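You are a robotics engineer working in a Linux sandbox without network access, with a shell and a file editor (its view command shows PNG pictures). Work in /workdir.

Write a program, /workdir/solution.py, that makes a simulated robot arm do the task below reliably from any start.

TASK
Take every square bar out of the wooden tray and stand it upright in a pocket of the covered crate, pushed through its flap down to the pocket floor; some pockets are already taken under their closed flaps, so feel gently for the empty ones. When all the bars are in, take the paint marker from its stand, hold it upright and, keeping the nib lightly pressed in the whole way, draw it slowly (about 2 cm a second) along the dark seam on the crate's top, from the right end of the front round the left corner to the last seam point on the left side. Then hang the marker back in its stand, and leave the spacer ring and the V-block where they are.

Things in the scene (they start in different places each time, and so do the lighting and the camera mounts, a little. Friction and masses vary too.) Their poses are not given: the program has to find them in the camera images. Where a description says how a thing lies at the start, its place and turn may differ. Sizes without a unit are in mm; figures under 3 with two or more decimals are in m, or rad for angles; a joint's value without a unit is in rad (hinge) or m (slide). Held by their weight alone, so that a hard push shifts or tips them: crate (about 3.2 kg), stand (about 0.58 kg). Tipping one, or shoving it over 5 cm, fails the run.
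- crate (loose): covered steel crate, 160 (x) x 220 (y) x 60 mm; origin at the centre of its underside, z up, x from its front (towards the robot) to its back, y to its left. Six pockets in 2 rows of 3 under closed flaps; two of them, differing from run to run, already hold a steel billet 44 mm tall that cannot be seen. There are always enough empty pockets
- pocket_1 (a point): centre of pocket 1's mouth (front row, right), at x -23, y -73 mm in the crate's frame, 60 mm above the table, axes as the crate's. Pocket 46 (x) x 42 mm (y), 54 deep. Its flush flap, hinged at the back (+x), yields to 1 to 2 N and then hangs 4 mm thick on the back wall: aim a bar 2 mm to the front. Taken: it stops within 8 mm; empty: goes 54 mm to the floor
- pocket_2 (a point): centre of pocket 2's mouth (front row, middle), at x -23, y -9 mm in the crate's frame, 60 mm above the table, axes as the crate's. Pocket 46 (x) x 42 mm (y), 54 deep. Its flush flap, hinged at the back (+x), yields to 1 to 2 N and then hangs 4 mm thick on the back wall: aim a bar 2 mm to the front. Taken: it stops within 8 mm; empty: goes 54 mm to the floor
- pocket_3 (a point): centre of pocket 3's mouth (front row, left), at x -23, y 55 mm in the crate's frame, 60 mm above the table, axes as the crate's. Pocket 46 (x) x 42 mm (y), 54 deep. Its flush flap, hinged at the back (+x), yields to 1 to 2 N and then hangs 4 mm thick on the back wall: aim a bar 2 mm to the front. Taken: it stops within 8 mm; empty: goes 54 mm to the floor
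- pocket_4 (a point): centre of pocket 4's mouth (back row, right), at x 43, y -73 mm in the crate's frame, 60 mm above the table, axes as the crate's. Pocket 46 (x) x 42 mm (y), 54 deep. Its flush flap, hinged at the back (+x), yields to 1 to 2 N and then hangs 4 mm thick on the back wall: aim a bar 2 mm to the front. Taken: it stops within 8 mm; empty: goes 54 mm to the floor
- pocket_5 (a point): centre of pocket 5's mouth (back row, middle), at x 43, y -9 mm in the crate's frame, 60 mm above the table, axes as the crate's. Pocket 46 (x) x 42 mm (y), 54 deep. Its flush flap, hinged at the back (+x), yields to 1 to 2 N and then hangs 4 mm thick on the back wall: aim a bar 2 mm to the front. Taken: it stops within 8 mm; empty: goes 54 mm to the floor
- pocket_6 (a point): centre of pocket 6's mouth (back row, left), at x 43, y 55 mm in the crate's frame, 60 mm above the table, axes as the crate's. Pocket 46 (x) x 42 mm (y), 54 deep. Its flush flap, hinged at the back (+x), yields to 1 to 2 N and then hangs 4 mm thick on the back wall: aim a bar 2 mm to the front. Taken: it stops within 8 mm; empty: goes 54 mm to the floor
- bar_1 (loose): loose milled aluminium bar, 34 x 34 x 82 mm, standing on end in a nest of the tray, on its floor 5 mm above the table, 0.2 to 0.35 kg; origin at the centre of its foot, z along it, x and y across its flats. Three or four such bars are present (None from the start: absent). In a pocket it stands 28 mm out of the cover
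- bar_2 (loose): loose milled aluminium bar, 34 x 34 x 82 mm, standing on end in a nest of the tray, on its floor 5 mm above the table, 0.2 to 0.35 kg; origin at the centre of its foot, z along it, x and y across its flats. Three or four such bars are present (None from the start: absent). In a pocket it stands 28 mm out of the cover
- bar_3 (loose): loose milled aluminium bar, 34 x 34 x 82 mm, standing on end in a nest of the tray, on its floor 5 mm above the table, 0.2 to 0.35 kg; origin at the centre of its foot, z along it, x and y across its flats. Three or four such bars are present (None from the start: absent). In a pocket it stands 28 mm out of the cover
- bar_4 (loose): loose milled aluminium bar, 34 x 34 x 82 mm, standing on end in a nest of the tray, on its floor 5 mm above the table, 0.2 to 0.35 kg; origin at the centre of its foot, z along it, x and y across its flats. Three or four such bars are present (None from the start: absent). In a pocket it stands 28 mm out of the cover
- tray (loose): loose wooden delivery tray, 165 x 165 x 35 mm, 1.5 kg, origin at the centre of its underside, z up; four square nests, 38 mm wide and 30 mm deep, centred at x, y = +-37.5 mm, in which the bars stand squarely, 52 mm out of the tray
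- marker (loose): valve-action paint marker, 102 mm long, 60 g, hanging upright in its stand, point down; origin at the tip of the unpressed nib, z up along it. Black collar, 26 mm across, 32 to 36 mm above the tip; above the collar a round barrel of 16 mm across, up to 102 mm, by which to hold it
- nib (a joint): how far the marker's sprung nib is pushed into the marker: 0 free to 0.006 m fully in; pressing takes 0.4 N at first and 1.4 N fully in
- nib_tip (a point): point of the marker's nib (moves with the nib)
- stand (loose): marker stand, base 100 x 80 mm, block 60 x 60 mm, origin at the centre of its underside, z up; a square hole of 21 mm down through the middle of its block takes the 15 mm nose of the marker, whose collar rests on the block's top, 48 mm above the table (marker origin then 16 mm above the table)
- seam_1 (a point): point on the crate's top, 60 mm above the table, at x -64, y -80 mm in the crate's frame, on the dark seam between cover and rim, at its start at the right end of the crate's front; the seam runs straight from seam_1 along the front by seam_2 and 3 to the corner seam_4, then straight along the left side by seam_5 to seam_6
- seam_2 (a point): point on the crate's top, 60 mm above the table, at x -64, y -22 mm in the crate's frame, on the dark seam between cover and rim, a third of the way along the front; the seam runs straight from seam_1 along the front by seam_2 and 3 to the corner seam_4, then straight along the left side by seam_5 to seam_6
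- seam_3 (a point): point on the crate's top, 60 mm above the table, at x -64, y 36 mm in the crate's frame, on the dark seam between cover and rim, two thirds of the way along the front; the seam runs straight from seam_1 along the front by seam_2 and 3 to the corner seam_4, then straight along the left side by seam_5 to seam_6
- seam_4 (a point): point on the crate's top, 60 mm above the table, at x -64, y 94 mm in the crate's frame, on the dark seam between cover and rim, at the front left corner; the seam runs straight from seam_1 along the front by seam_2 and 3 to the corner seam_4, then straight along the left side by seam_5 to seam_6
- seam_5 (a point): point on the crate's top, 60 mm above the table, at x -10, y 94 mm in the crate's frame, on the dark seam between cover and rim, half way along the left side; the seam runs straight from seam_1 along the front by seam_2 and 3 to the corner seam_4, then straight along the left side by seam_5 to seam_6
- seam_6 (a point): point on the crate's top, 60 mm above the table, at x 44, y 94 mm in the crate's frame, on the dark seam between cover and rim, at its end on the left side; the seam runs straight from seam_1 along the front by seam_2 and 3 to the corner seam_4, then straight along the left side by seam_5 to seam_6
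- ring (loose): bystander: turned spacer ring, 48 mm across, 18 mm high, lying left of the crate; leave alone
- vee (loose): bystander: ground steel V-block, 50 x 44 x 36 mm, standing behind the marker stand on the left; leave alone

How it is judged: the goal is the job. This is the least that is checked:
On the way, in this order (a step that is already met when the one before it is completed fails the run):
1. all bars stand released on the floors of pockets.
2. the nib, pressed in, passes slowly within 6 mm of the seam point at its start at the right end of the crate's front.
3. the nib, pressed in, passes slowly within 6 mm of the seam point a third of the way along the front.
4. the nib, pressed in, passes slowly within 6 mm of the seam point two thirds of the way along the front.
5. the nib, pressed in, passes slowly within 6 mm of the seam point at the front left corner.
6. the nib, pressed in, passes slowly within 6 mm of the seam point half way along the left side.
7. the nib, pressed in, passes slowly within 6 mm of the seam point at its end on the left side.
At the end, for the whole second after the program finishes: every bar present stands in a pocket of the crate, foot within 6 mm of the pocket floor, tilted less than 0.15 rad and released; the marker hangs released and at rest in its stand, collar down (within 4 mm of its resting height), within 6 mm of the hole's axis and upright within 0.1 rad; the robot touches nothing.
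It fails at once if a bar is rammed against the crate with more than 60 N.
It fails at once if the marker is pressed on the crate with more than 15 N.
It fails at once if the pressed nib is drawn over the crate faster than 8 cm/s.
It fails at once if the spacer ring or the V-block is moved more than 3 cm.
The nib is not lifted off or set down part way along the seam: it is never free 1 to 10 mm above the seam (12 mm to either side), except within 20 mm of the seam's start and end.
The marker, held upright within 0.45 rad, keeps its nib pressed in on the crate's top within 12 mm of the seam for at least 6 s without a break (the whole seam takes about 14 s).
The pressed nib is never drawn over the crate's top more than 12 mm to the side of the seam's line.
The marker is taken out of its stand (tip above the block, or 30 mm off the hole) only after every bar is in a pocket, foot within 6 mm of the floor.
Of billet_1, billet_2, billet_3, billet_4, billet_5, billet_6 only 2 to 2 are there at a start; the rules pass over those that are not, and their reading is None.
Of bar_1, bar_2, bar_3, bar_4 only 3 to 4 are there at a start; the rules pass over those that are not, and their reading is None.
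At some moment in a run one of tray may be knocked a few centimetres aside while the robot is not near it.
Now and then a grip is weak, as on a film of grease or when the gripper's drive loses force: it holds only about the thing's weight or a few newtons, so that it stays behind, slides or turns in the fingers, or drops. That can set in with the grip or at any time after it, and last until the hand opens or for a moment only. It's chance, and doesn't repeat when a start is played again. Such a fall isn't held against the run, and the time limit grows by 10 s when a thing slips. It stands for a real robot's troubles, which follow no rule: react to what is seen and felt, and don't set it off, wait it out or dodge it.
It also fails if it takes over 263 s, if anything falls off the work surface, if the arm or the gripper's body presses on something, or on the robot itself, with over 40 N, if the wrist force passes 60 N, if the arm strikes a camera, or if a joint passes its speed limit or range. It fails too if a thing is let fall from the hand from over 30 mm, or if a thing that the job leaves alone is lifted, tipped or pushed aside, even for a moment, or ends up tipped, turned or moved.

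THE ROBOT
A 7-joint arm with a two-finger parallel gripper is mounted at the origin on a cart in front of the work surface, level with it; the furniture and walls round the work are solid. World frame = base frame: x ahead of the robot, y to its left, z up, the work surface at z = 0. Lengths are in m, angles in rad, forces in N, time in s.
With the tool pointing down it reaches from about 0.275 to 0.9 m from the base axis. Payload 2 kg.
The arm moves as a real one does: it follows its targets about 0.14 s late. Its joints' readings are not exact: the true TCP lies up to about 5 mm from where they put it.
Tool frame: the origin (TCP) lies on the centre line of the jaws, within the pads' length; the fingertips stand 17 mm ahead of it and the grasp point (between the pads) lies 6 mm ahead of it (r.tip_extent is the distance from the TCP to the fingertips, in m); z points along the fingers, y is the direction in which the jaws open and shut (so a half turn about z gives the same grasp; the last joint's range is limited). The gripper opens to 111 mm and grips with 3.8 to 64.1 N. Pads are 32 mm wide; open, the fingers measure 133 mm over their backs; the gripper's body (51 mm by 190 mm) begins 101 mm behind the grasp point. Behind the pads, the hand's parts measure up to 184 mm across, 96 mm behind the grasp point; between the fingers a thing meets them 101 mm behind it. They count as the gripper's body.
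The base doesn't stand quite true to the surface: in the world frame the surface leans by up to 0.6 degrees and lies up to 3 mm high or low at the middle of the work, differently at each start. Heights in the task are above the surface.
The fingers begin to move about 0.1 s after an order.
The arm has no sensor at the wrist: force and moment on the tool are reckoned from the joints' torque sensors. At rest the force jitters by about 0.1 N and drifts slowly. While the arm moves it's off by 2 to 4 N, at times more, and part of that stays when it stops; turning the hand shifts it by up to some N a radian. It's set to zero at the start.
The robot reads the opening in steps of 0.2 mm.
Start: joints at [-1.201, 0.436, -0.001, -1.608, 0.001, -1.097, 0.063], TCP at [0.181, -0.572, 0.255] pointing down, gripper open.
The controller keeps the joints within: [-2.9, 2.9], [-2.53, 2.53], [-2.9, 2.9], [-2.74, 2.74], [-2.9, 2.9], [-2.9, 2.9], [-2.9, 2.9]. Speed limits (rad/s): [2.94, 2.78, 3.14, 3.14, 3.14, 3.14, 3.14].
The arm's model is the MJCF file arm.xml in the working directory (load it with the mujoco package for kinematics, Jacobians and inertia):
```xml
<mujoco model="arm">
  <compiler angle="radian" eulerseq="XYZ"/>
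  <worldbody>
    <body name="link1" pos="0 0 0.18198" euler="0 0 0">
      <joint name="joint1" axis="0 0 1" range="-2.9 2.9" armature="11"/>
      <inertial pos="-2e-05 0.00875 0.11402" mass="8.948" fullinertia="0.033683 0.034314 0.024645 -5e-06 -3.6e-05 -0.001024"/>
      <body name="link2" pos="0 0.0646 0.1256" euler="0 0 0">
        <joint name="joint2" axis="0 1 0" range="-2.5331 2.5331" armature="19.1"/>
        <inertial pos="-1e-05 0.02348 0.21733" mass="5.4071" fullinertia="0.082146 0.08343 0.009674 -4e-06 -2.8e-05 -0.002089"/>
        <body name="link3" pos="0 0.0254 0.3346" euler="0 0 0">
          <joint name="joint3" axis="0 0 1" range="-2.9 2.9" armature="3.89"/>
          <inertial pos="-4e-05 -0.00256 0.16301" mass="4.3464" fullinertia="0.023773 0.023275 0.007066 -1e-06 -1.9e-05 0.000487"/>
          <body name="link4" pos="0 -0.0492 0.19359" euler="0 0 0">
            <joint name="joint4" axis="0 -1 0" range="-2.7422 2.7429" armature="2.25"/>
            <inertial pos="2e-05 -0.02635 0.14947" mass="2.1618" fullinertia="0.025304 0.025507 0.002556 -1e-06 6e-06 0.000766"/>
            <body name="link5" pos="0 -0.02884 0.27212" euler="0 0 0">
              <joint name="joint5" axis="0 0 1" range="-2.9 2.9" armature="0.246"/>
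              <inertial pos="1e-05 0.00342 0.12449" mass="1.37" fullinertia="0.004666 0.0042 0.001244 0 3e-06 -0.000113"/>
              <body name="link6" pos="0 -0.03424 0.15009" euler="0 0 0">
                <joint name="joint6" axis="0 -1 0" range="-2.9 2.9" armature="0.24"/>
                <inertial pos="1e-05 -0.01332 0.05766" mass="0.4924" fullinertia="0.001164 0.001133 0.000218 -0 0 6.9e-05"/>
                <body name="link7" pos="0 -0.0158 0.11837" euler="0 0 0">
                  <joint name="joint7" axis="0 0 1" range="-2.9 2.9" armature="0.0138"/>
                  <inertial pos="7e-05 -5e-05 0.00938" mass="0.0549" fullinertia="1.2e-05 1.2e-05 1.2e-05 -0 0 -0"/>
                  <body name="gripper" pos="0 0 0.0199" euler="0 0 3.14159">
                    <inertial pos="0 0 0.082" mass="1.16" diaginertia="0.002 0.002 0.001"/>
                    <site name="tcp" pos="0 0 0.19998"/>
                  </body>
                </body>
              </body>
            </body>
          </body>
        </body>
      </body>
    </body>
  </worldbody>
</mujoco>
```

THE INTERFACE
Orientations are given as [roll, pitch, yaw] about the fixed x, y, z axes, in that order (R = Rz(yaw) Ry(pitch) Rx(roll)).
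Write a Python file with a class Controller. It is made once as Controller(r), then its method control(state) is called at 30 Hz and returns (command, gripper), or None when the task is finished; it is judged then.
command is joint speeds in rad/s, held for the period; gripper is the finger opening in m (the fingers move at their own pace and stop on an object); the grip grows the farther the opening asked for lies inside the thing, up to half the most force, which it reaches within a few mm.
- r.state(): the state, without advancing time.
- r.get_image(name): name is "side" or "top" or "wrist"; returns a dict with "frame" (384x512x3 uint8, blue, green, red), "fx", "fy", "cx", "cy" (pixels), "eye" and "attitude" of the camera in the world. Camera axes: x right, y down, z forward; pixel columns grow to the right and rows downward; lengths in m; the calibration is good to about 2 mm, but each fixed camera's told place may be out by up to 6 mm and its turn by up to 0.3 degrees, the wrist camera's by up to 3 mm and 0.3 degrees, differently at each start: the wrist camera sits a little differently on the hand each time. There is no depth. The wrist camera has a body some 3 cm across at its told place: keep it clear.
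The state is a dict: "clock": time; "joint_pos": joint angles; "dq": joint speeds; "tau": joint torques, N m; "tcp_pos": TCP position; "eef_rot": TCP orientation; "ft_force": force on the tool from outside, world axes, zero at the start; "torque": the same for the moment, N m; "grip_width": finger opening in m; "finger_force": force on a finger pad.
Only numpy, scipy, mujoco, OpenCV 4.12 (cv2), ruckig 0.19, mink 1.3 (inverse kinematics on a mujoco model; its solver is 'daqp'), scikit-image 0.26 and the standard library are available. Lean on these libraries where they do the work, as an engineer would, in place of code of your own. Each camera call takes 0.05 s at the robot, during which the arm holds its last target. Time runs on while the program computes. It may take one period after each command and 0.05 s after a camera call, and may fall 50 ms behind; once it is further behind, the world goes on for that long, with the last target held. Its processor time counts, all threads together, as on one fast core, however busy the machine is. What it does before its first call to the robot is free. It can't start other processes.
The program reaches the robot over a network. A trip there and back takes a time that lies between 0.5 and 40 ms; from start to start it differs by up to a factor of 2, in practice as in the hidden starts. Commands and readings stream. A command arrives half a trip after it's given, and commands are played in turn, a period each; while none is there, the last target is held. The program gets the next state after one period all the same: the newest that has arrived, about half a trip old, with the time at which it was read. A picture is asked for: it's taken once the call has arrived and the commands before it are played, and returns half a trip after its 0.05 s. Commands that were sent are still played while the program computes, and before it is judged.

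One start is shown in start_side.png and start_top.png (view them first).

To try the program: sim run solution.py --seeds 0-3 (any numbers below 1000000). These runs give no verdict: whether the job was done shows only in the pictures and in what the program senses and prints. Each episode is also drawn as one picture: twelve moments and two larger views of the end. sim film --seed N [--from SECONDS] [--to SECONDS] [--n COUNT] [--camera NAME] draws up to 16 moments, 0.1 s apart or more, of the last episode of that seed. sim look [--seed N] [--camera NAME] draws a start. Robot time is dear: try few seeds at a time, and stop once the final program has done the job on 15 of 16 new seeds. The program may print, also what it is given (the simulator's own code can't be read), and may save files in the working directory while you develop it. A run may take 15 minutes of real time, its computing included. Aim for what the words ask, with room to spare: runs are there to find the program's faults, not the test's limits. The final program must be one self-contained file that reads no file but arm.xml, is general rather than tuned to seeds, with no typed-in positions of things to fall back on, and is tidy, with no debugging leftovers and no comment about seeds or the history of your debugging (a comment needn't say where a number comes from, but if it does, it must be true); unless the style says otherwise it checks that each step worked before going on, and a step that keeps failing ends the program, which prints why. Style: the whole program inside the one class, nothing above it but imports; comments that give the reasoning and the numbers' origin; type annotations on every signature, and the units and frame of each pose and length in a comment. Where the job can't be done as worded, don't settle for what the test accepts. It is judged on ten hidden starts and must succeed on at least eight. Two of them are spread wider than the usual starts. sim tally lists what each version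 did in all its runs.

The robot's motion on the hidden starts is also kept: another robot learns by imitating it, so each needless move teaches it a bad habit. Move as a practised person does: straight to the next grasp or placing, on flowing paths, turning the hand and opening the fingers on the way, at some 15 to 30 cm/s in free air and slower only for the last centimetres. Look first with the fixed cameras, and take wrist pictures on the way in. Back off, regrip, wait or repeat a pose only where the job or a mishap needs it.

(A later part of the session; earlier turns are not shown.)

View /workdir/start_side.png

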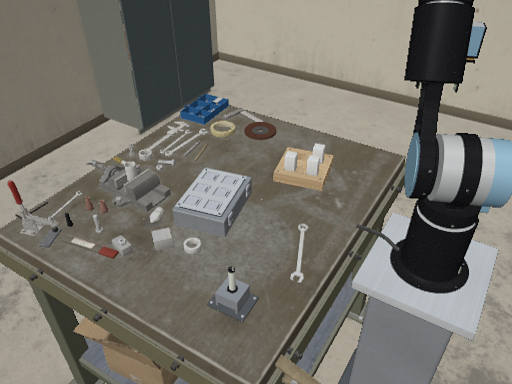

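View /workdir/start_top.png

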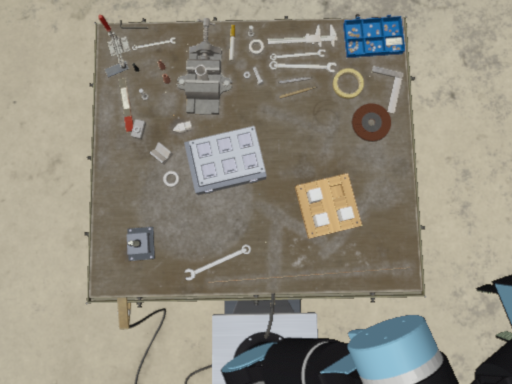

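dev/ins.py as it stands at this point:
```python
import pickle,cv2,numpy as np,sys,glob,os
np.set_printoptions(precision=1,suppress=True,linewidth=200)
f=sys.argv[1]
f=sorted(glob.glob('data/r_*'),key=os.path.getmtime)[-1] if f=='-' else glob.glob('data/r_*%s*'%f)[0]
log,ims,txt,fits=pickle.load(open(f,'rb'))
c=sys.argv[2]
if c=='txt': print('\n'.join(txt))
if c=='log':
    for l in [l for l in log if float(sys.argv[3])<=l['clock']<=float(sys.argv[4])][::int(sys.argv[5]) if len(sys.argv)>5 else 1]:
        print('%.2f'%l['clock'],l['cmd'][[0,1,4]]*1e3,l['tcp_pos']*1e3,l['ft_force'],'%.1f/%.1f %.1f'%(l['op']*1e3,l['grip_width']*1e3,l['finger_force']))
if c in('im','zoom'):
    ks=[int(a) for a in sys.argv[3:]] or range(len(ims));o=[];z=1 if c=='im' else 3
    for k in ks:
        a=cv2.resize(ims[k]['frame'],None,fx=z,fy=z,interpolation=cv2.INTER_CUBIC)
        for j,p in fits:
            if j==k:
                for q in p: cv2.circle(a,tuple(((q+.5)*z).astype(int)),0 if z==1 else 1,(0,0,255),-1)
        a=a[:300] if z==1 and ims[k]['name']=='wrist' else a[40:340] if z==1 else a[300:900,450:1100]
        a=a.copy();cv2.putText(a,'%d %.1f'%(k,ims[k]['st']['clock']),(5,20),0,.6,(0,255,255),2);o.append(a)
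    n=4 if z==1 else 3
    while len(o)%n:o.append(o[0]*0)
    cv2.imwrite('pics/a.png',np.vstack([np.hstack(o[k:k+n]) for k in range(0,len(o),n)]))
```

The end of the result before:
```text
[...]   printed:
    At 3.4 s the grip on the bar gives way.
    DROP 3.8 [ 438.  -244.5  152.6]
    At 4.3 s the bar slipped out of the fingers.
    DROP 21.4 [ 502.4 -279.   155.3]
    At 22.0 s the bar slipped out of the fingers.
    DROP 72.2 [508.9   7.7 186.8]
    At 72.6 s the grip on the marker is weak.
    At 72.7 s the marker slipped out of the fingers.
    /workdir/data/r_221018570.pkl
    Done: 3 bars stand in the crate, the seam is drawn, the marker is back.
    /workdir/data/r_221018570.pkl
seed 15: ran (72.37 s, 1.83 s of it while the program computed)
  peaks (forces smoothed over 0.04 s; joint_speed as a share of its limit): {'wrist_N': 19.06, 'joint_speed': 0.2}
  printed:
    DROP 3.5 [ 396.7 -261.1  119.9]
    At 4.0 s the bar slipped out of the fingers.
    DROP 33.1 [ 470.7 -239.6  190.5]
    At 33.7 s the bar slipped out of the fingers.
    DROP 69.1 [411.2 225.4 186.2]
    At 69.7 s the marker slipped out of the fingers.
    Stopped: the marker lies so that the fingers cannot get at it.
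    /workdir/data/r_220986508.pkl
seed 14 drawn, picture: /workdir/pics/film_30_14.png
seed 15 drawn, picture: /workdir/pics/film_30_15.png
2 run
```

```bash
cd /workdir; python - <<'E'
import pickle,numpy as np
for f in ('220602610','221018570'):
    log,ims,txt,fits=pickle.load(open('data/r_%s.pkl'%f,'rb'));print(f);last=-9
    for i,l in enumerate(log):
        if np.linalg.norm(l['ft_force'])>22 and l['clock']>last+1:
            last=l['clock']
            for l in log[i-6:i+9:2]: print('  %.2f'%l['clock'],(l['cmd']*1e3).round(),(l['tcp_pos']*1e3).round(1),l['ft_force'].round(1),round(l['op'],3),l['grip_width'])
            print([t[:70] for t in txt if 'press' in t and abs(float(t.split()[0])-last)<1])
E
python dev/ins.py 602610 log 58 64 6;  python dev/ins.py 602610 log 89 91.4 3; python dev/ins.py 602610 im $(seq 7 30); cp pics/a.png pics/b.png; python dev/ins.py 986508 txt | tail -40 | grep "q=0.[89]" | cut -c1-120
```

View /workdir/pics/b.png

View /workdir/pics/film_30_15.png

```text
220602610
  122.78 [ 476.  -53. -249.    9.   78.] [476.8 -53.1  79.6] [ 0.7  0.5 -0.9] 0.03 0.03392
  122.84 [ 476.  -53. -249.    9.   77.] [476.7 -53.1  79. ] [ 1.   0.4 -1. ] 0.03 0.03392
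  122.91 [ 476.  -53. -249.    9.   77.] [476.7 -53.2  78.4] [-0.5  0.4  6.6] 0.044 0.03392
  122.97 [ 476.  -53. -249.    9.   78.] [476.6 -53.2  78.3] [-2.3  1.3 23.5] 0.044 0.03392
  123.04 [ 476.  -53. -249.    9.   78.] [476.9 -53.2  78.1] [0.4 0.7 0.3] 0.044 0.0371
  123.16 [ 476.  -53. -249.    9.   79.] [477.2 -53.1  78. ] [1.3 0.4 1.1] 0.044 0.04346
  123.22 [ 476.  -53. -249.    9.   82.] [476.8 -53.2  78. ] [1.3 0.3 0.8] 0.044 0.043884
  123.29 [ 476.  -53. -249.    9.   91.] [476.2 -53.1  78.1] [1.1 0.4 0.5] 0.044 0.043884
['122.91 #48 press [86.6 81.6 74.7] -> 78.4']
  159.39 [  560.   300. -1079.     0.    18.] [560.6 300.1  16.6] [-1.5 -1.8 10.2] 0.012 0.015476
  159.46 [  560.   300. -1079.     0.    18.] [560.6 300.2  16.6] [-1.3 -1.9  8.7] 0.04 0.015476
  159.53 [  560.   300. -1079.     0.    18.] [560.6 300.2  16.7] [-0.4 -1.7  4. ] 0.04 0.015476
  159.59 [  560.   300. -1079.     0.    18.] [557.  298.2  16.7] [-18.9  -6.8  33.7] 0.04 0.025016
  159.76 [  560.   300. -1079.     0.    18.] [551.  295.   17.2] [-22.4  -9.9  35.1] 0.04 0.03922
  159.82 [  560.   300. -1079.     0.    22.] [550.9 295.   17.1] [-22.7  -9.6  35.5] 0.04 0.039644
  159.89 [  560.   300. -1079.     0.    32.] [551.1 295.   17.2] [-14.7  -8.5  14.9] 0.04 0.039644
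  159.96 [  560.   300. -1079.     0.    44.] [557.4 298.9  19.1] [1.5 1.1 0.5] 0.04 0.039856
['159.22 #67 press [26.8  8.8] -> 16.6']
221018570
  88.59 [  605.  -165. -1837.     0.    22.] [ 605.6 -165.1   21.1] [-1.4  1.5  8.4] 0.012 0.015476
  88.66 [  605.  -165. -1837.     0.    22.] [ 605.5 -165.2   21.1] [-1.4  1.4  8.4] 0.04 0.015476
  88.72 [  605.  -165. -1837.     0.    22.] [ 605.5 -165.1   21.1] [-0.6  0.8  4.2] 0.04 0.015476
  88.79 [  605.  -165. -1837.     0.    22.] [ 604.2 -164.8   21.1] [-12.2   5.4  17.6] 0.04 0.018656
  88.91 [  605.  -165. -1837.     0.    22.] [ 595.8 -162.5   21.6] [-23.9   9.8  32.9] 0.04 0.0371
  88.97 [  605.  -165. -1837.     0.    24.] [ 594.9 -162.2   21.7] [-24.5  10.3  34.9] 0.04 0.039008
  89.04 [  605.  -165. -1837.     0.    31.] [ 594.7 -162.2   21.7] [-23.5   9.5  30.1] 0.04 0.039432
  89.11 [  605.  -165. -1837.     0.    42.] [ 597.3 -162.8   22.2] [ 0.2  0.8 -1.5] 0.04 0.039856
['88.46 #35 press [30.8 12.8] -> 21.1']
58.01 [314.5   6.9 101.1] [315.1   6.9 105.3] [ 2.4  2.2 -0.2] 48.0/47.9 0.0
58.21 [314.5   6.9  96.1] [315.    6.9 100.3] [ 2.8  1.7 -0.6] 48.0/47.9 0.0
58.41 [314.5   6.9  91.1] [315.1   6.9  95.3] [3.1 1.8 0.1] 48.0/47.9 0.0
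58.61 [314.5   6.9  86.1] [315.1   6.9  90.3] [ 3.1  0.9 -0.3] 48.0/47.9 0.0
58.81 [314.5   6.9  81.1] [315.1   6.9  85.3] [ 3.   0.6 -0.1] 48.0/47.9 0.0
59.01 [314.5   6.9  76.1] [315.1   6.8  80.3] [2.2 0.2 0. ] 48.0/47.9 0.0
59.21 [314.5   6.9  71.1] [315.1   6.8  75.3] [ 2.6 -0.3  0.5] 48.0/47.9 0.0
59.41 [314.5   6.9  66.1] [315.1   6.9  70.3] [ 2.2  0.3 -0. ] 48.0/47.9 0.0
59.61 [314.5   6.9  61.1] [315.    6.9  65.3] [ 2.4  0.4 -0.1] 48.0/47.9 0.0
59.81 [314.5   6.9  56.1] [315.1   6.9  60.3] [2.4 0.6 0.2] 48.0/47.9 0.0
60.01 [314.5   6.9  51.1] [315.1   6.9  55.3] [2.4 0.8 0.3] 48.0/47.9 0.0
60.21 [314.5   6.9  46.1] [315.    6.9  50.2] [ 2.2  1.  -0. ] 48.0/47.9 0.0
60.41 [314.5   6.9  41.1] [315.1   6.9  45.3] [ 2.   0.9 -0.1] 48.0/47.9 0.0
60.61 [314.5   6.9  38.5] [315.    6.9  40.4] [2.3 1.1 0. ] 48.0/47.9 0.0
60.81 [314.5   6.9  37.5] [315.    6.9  38.3] [ 2.1  1.1 -0. ] 48.0/47.9 0.0
61.01 [314.5   6.9  36.5] [315.2   6.9  37.5] [ 2.5  1.1 -0.1] 48.0/47.9 0.0
61.21 [314.5   6.9  35.5] [315.1   6.9  36.4] [2.4 1.1 0.3] 48.0/47.9 0.0
61.41 [314.5   6.9  34.5] [315.1   7.   35.4] [2.4 1.2 0.2] 48.0/47.9 0.0
61.61 [314.5   6.9  33.5] [315.1   7.   34.3] [2.4 1.3 0.2] 48.0/47.9 0.0
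61.81 [314.5   6.9  32.5] [315.    7.   33.4] [2.2 1.6 0.4] 48.0/47.9 0.0
62.01 [314.5   6.9  31.5] [315.1   7.   32.3] [2.2 1.2 0.6] 48.0/47.9 0.0
62.21 [314.5   6.9  30.5] [315.1   7.   31.3] [2.1 1.4 0.8] 48.0/47.9 0.0
62.41 [314.5   6.9  29.5] [315.1   7.   30.3] [2.2 1.7 0.6] 48.0/47.9 0.0
62.61 [314.5   6.9  28.5] [315.1   7.   29.3] [2.2 1.7 0.3] 48.0/47.9 0.0
62.81 [314.5   6.9  27.5] [315.    7.   28.3] [ 2.7  1.7 -0.1] 48.0/47.9 0.0
63.01 [314.5   6.9  26.9] [315.    7.   27.3] [ 2.8  1.5 -0.3] 48.0/47.9 0.0
63.21 [314.5   6.9  26.9] [315.    7.   26.9] [ 2.7  1.4 -0.6] 30.0/47.9 0.0
63.41 [314.5   6.9  26.9] [315.1   7.   26.9] [ 3.   1.4 -0.6] 30.0/34.1 0.1
63.61 [314.5   6.9  40.9] [315.1   6.9  27. ] [ 3.1  1.2 -3. ] 30.0/33.9 18.8
63.81 [314.5   6.9  80.3] [312.4   6.1  46.6] [ 2.   0.6 -2. ] 30.0/33.7 14.2
89.00 [ 336.9 -221.3   81.8] [ 337.5 -221.6   82.9] [ 0.7 -0.2  1.3] 48.0/47.9 0.0
89.10 [ 336.9 -221.3   81.3] [ 337.5 -221.6   82.3] [ 0.6 -0.1  1. ] 48.0/47.9 0.0
89.20 [ 336.9 -221.3   80.8] [ 337.5 -221.6   81.8] [0.8 0.2 1.4] 48.0/47.9 0.0
89.30 [ 336.9 -221.3   80.3] [ 337.5 -221.5   81.3] [0.9 0.  1.4] 48.0/47.9 0.0
89.40 [ 336.9 -221.3   79.8] [ 337.5 -221.5   80.8] [ 0.8 -0.1  1.4] 48.0/47.9 0.0
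89.50 [ 336.9 -221.3   79.3] [ 337.5 -221.5   80.3] [0.9 0.1 1.4] 48.0/47.9 0.0
89.60 [ 336.9 -221.3   78.8] [ 337.6 -221.6   79.8] [0.8 0.3 1.6] 48.0/47.9 0.0
89.70 [ 336.9 -221.3   78.3] [ 337.5 -221.6   79.3] [ 0.8 -0.1  1.5] 48.0/47.9 0.0
89.80 [ 336.9 -221.3   77.8] [ 337.5 -221.6   78.8] [0.6 0.1 1.5] 48.0/47.9 0.0
89.90 [ 336.9 -221.3   77.3] [ 337.5 -221.6   78.3] [0.7 0.  1.5] 48.0/47.9 0.0
90.00 [ 336.9 -221.3   76.8] [ 337.5 -221.5   77.8] [0.8 0.2 1.3] 48.0/47.9 0.0
90.10 [ 336.9 -221.3   76.3] [ 337.5 -221.5   77.3] [0.7 0.5 1.3] 48.0/47.9 0.0
90.20 [ 336.9 -221.3   75.8] [ 337.5 -221.6   76.8] [0.5 0.3 1.2] 48.0/47.9 0.0
90.30 [ 336.9 -221.3   75.3] [ 337.5 -221.5   76.3] [0.5 0.1 1.3] 48.0/47.9 0.0
90.40 [ 336.9 -221.3   75.3] [ 337.5 -221.6   75.8] [ 0.7 -0.1  1.2] 48.0/47.9 0.0
90.50 [ 336.9 -221.3   75.3] [ 337.4 -221.5   75.5] [0.4 0.  1.2] 48.0/47.9 0.0
90.60 [ 336.9 -221.3   75.3] [ 337.5 -221.5   75.4] [0.5 0.1 1.1] 30.0/47.9 0.0
90.70 [ 336.9 -221.3   75.3] [ 337.5 -221.5   75.4] [0.5 0.1 1.1] 30.0/47.9 0.0
90.80 [ 336.9 -221.3   75.3] [ 337.4 -221.5   75.4] [-0.8  0.7  1.6] 30.0/34.1 0.4
90.90 [ 336.9 -221.3   77.3] [ 337.5 -221.6   75.4] [0.3 0.4 2. ] 30.0/33.9 32.0
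91.00 [ 336.9 -221.3   89.2] [ 337.3 -221.5   75.5] [ 1.1 -0.  -2. ] 30.0/33.9 32.0
91.10 [ 336.9 -221.3  108.6] [ 335.2 -220.4   79.7] [-0.3  0.6 -2.3] 30.0/33.9 10.8
91.20 [ 336.9 -221.3  128.6] [ 335.  -220.3   93.8] [-0.   1.6 -1.7] 30.0/33.9 10.5
91.30 [ 336.9 -221.3  148.6] [ 336.2 -221.   114. ] [1.2 1.6 0.4] 30.0/30.5 0.0
91.40 [ 336.9 -221.3  168.5] [ 337.  -221.5  135. ] [2.2 1.6 0.9] 30.0/30.1 0.0
45.08 #23 fit ['bar.held_edges'] [559.3 -14.4 127.   -0.   -0.  -13.7] q=0.84 d=[ 0.1 -0.   0.4  0.  -0.  -0. ] hand [-0
46.87 #24 fit ['bar.top'] [558.9 -14.9   2.7   0.3   0.1 -13.8] q=0.98 d=[-0.6 -0.7 -0.8  0.3  0.1 -0.2] hand [ -3.9  -0
50.42 #27 fit ['bar.held_edges'] [ 417.6 -360.3   96.1    0.1    0.1  -19.4] q=0.85 d=[-0.6  0.2 -0.1 -0.  -0.2 -0. ] ha
51.67 #28 fit ['bar.held_edges'] [ 498.9 -179.4  188.3    0.    -0.   -15.8] q=0.92 d=[-0.1  0.1 -0.3  0.   0.2  0. ] ha
52.26 #29 fit ['crate_edges'] [521.6   3.1  58.5   1.2  -0.1 -13.9] q=0.94 d=[-1.4  0.3 -0.2  0.5 -0.3 -0.1] hand [ -42.
54.21 #30 fit ['bar.held_edges'] [544.2 -77.7 125.2   0.   -0.  -13.9] q=0.82 d=[-0.  -0.1  0.1 -0.  -0.  -0. ] hand [-0
59.25 #34 fit ['bar.held_edges'] [ 346.3 -335.7   90.1    0.1   -0.1  -19.2] q=0.85 d=[-0.1  0.2  0.5  0.  -0.4 -0. ] ha
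60.50 #35 fit ['crate_edges'] [522.9   1.4  59.8   1.    0.2 -13.8] q=0.82 d=[ 1.7 -1.3  1.4 -0.2  0.2  0.1] hand [  42.
61.08 #36 fit ['bar.held_edges'] [479.5 -66.4 187.8  -0.   -0.  -13.8] q=0.85 d=[-0.1 -0.  -0.2  0.   0.3  0. ] hand [-0
61.08 #36 fit ['crate_edges'] [521.4   2.5  58.6   1.2   0.2 -13.8] q=0.93 d=[-1.7  0.6 -1.2  0.2  0.   0. ] hand [  24.
63.04 #37 fit ['bar.held_edges'] [480.  -62.5 125.2   0.   -0.  -13.8] q=0.81 d=[-0.  -0.  -0.1 -0.   0.   0. ] hand [-0
64.86 #38 fit ['bar.top'] [480.1 -63.    2.    0.1   0.1 -13.5] q=0.98 d=[-0.3 -0.5 -0.   0.1  0.1  0.3] hand [ -1.2  -0
67.06 #40 fit ['stand_edges'] [407.2 270.2   0.2   0.    0.  -27.9] q=0.90 d=[1.8 1.3 0.2 0.  0.  2.1] hand [  -1.1    4
67.06 #40 fit ['marker.held_edges'] [407.2 269.1  91.2   1.    1.2 -13.6] q=0.85 d=[ 0.3 -1.   0.   1.   1.2 -0. ] hand 
68.52 #41 fit ['marker.held_edges'] [405.9 269.8 107.   -0.2   0.3 -13.8] q=0.90 d=[ 1.2  0.1 -3.6  0.   0.2 -0. ] hand 
70.57 #42 fit [] [433.3  99.   10.2  -0.3   4.  -83.8] q=0.85 d=[ 3.6  1.6 -0.2  0.   0.  -3.8] hand [ -21.5   87.1 -180
70.57 #42 fit [] [435.1  98.   22.6  -2.9  26.5 -86.8] q=0.83 d=[ 7.9  3.2 -4.8  0.1 -0.2 -6.1] hand [ -19.5   86.5 -167
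```

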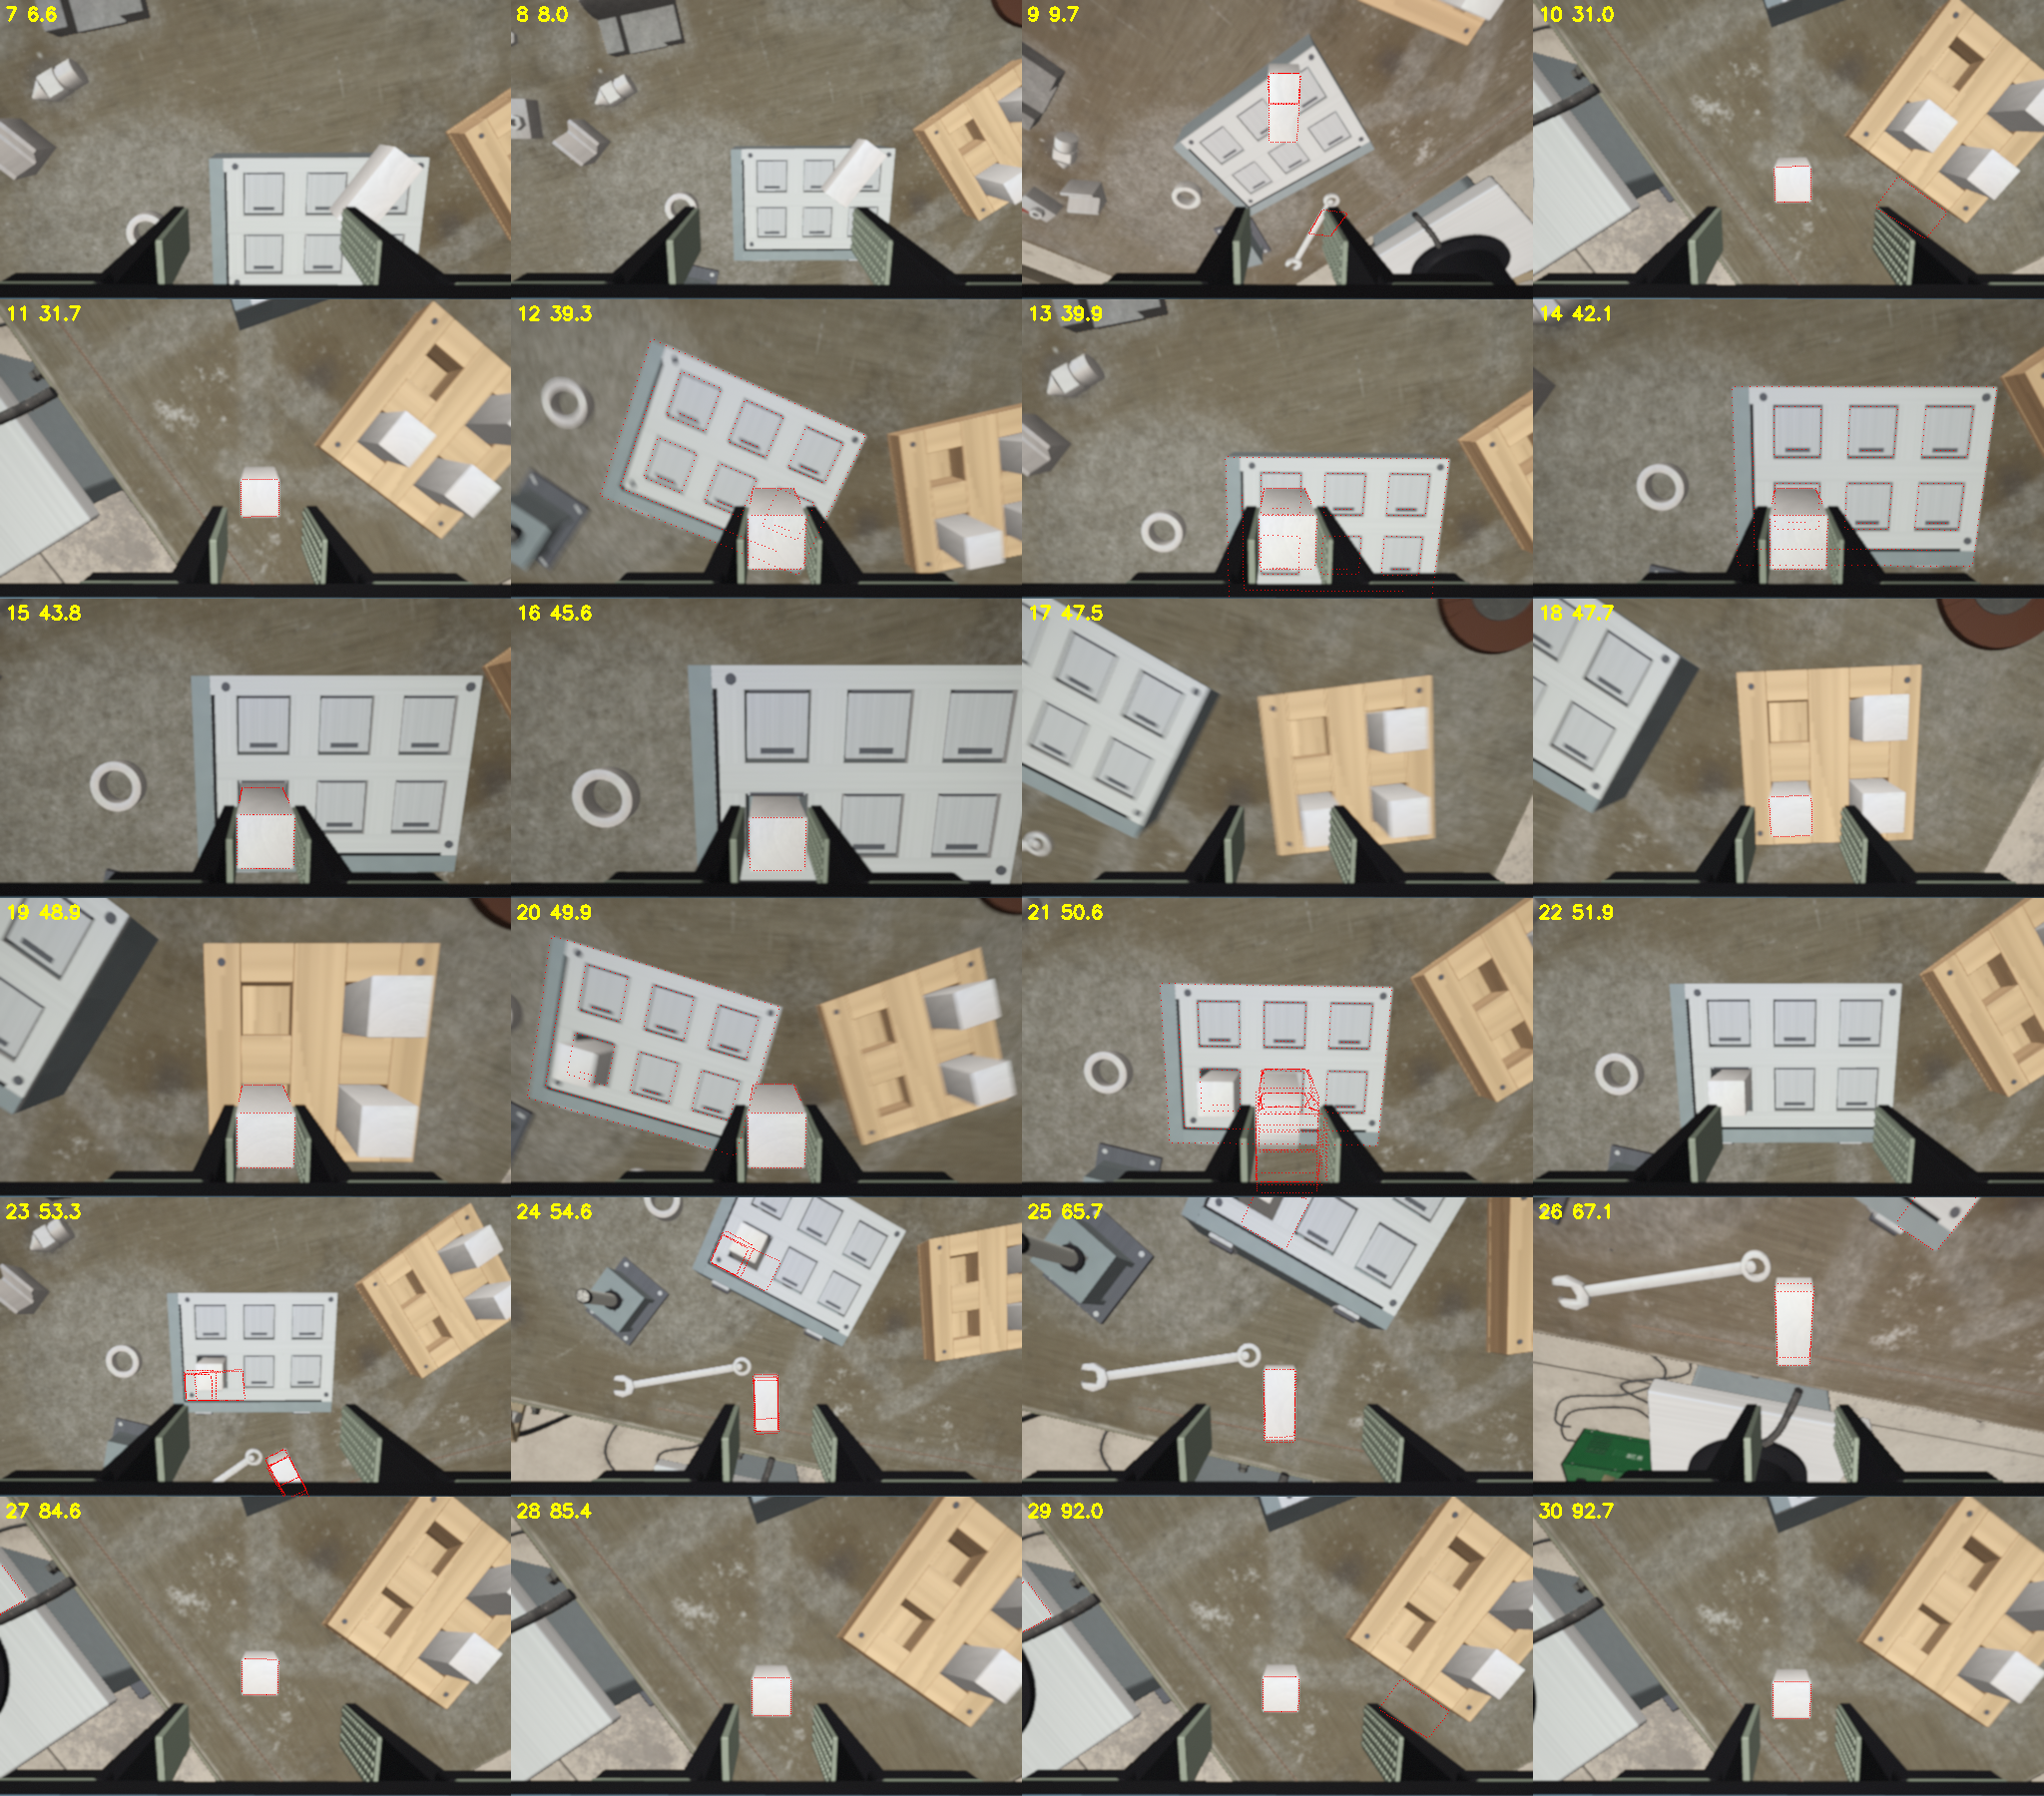

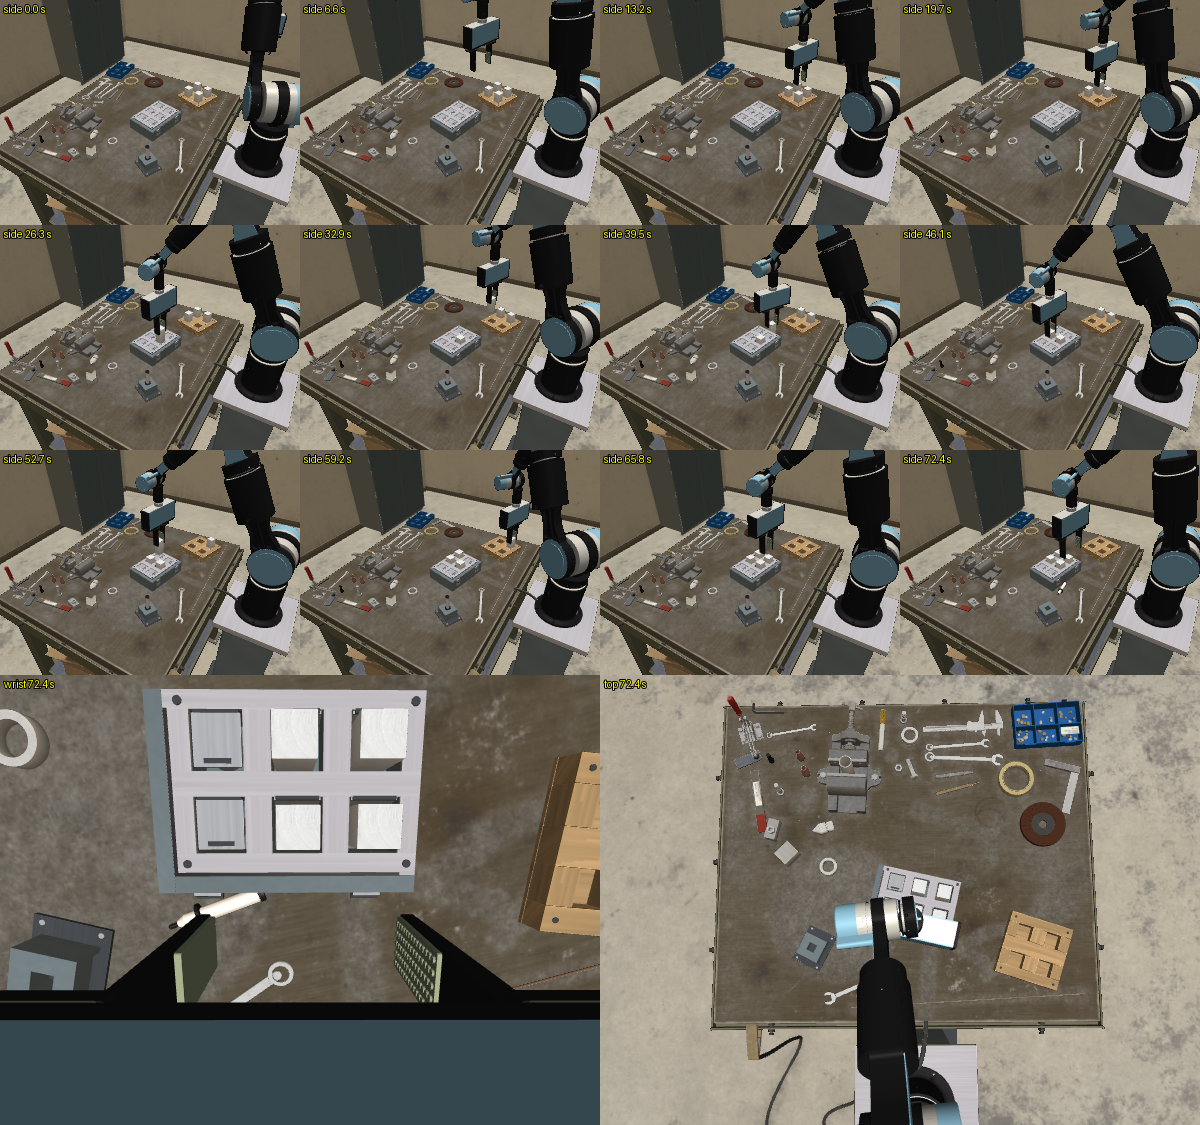

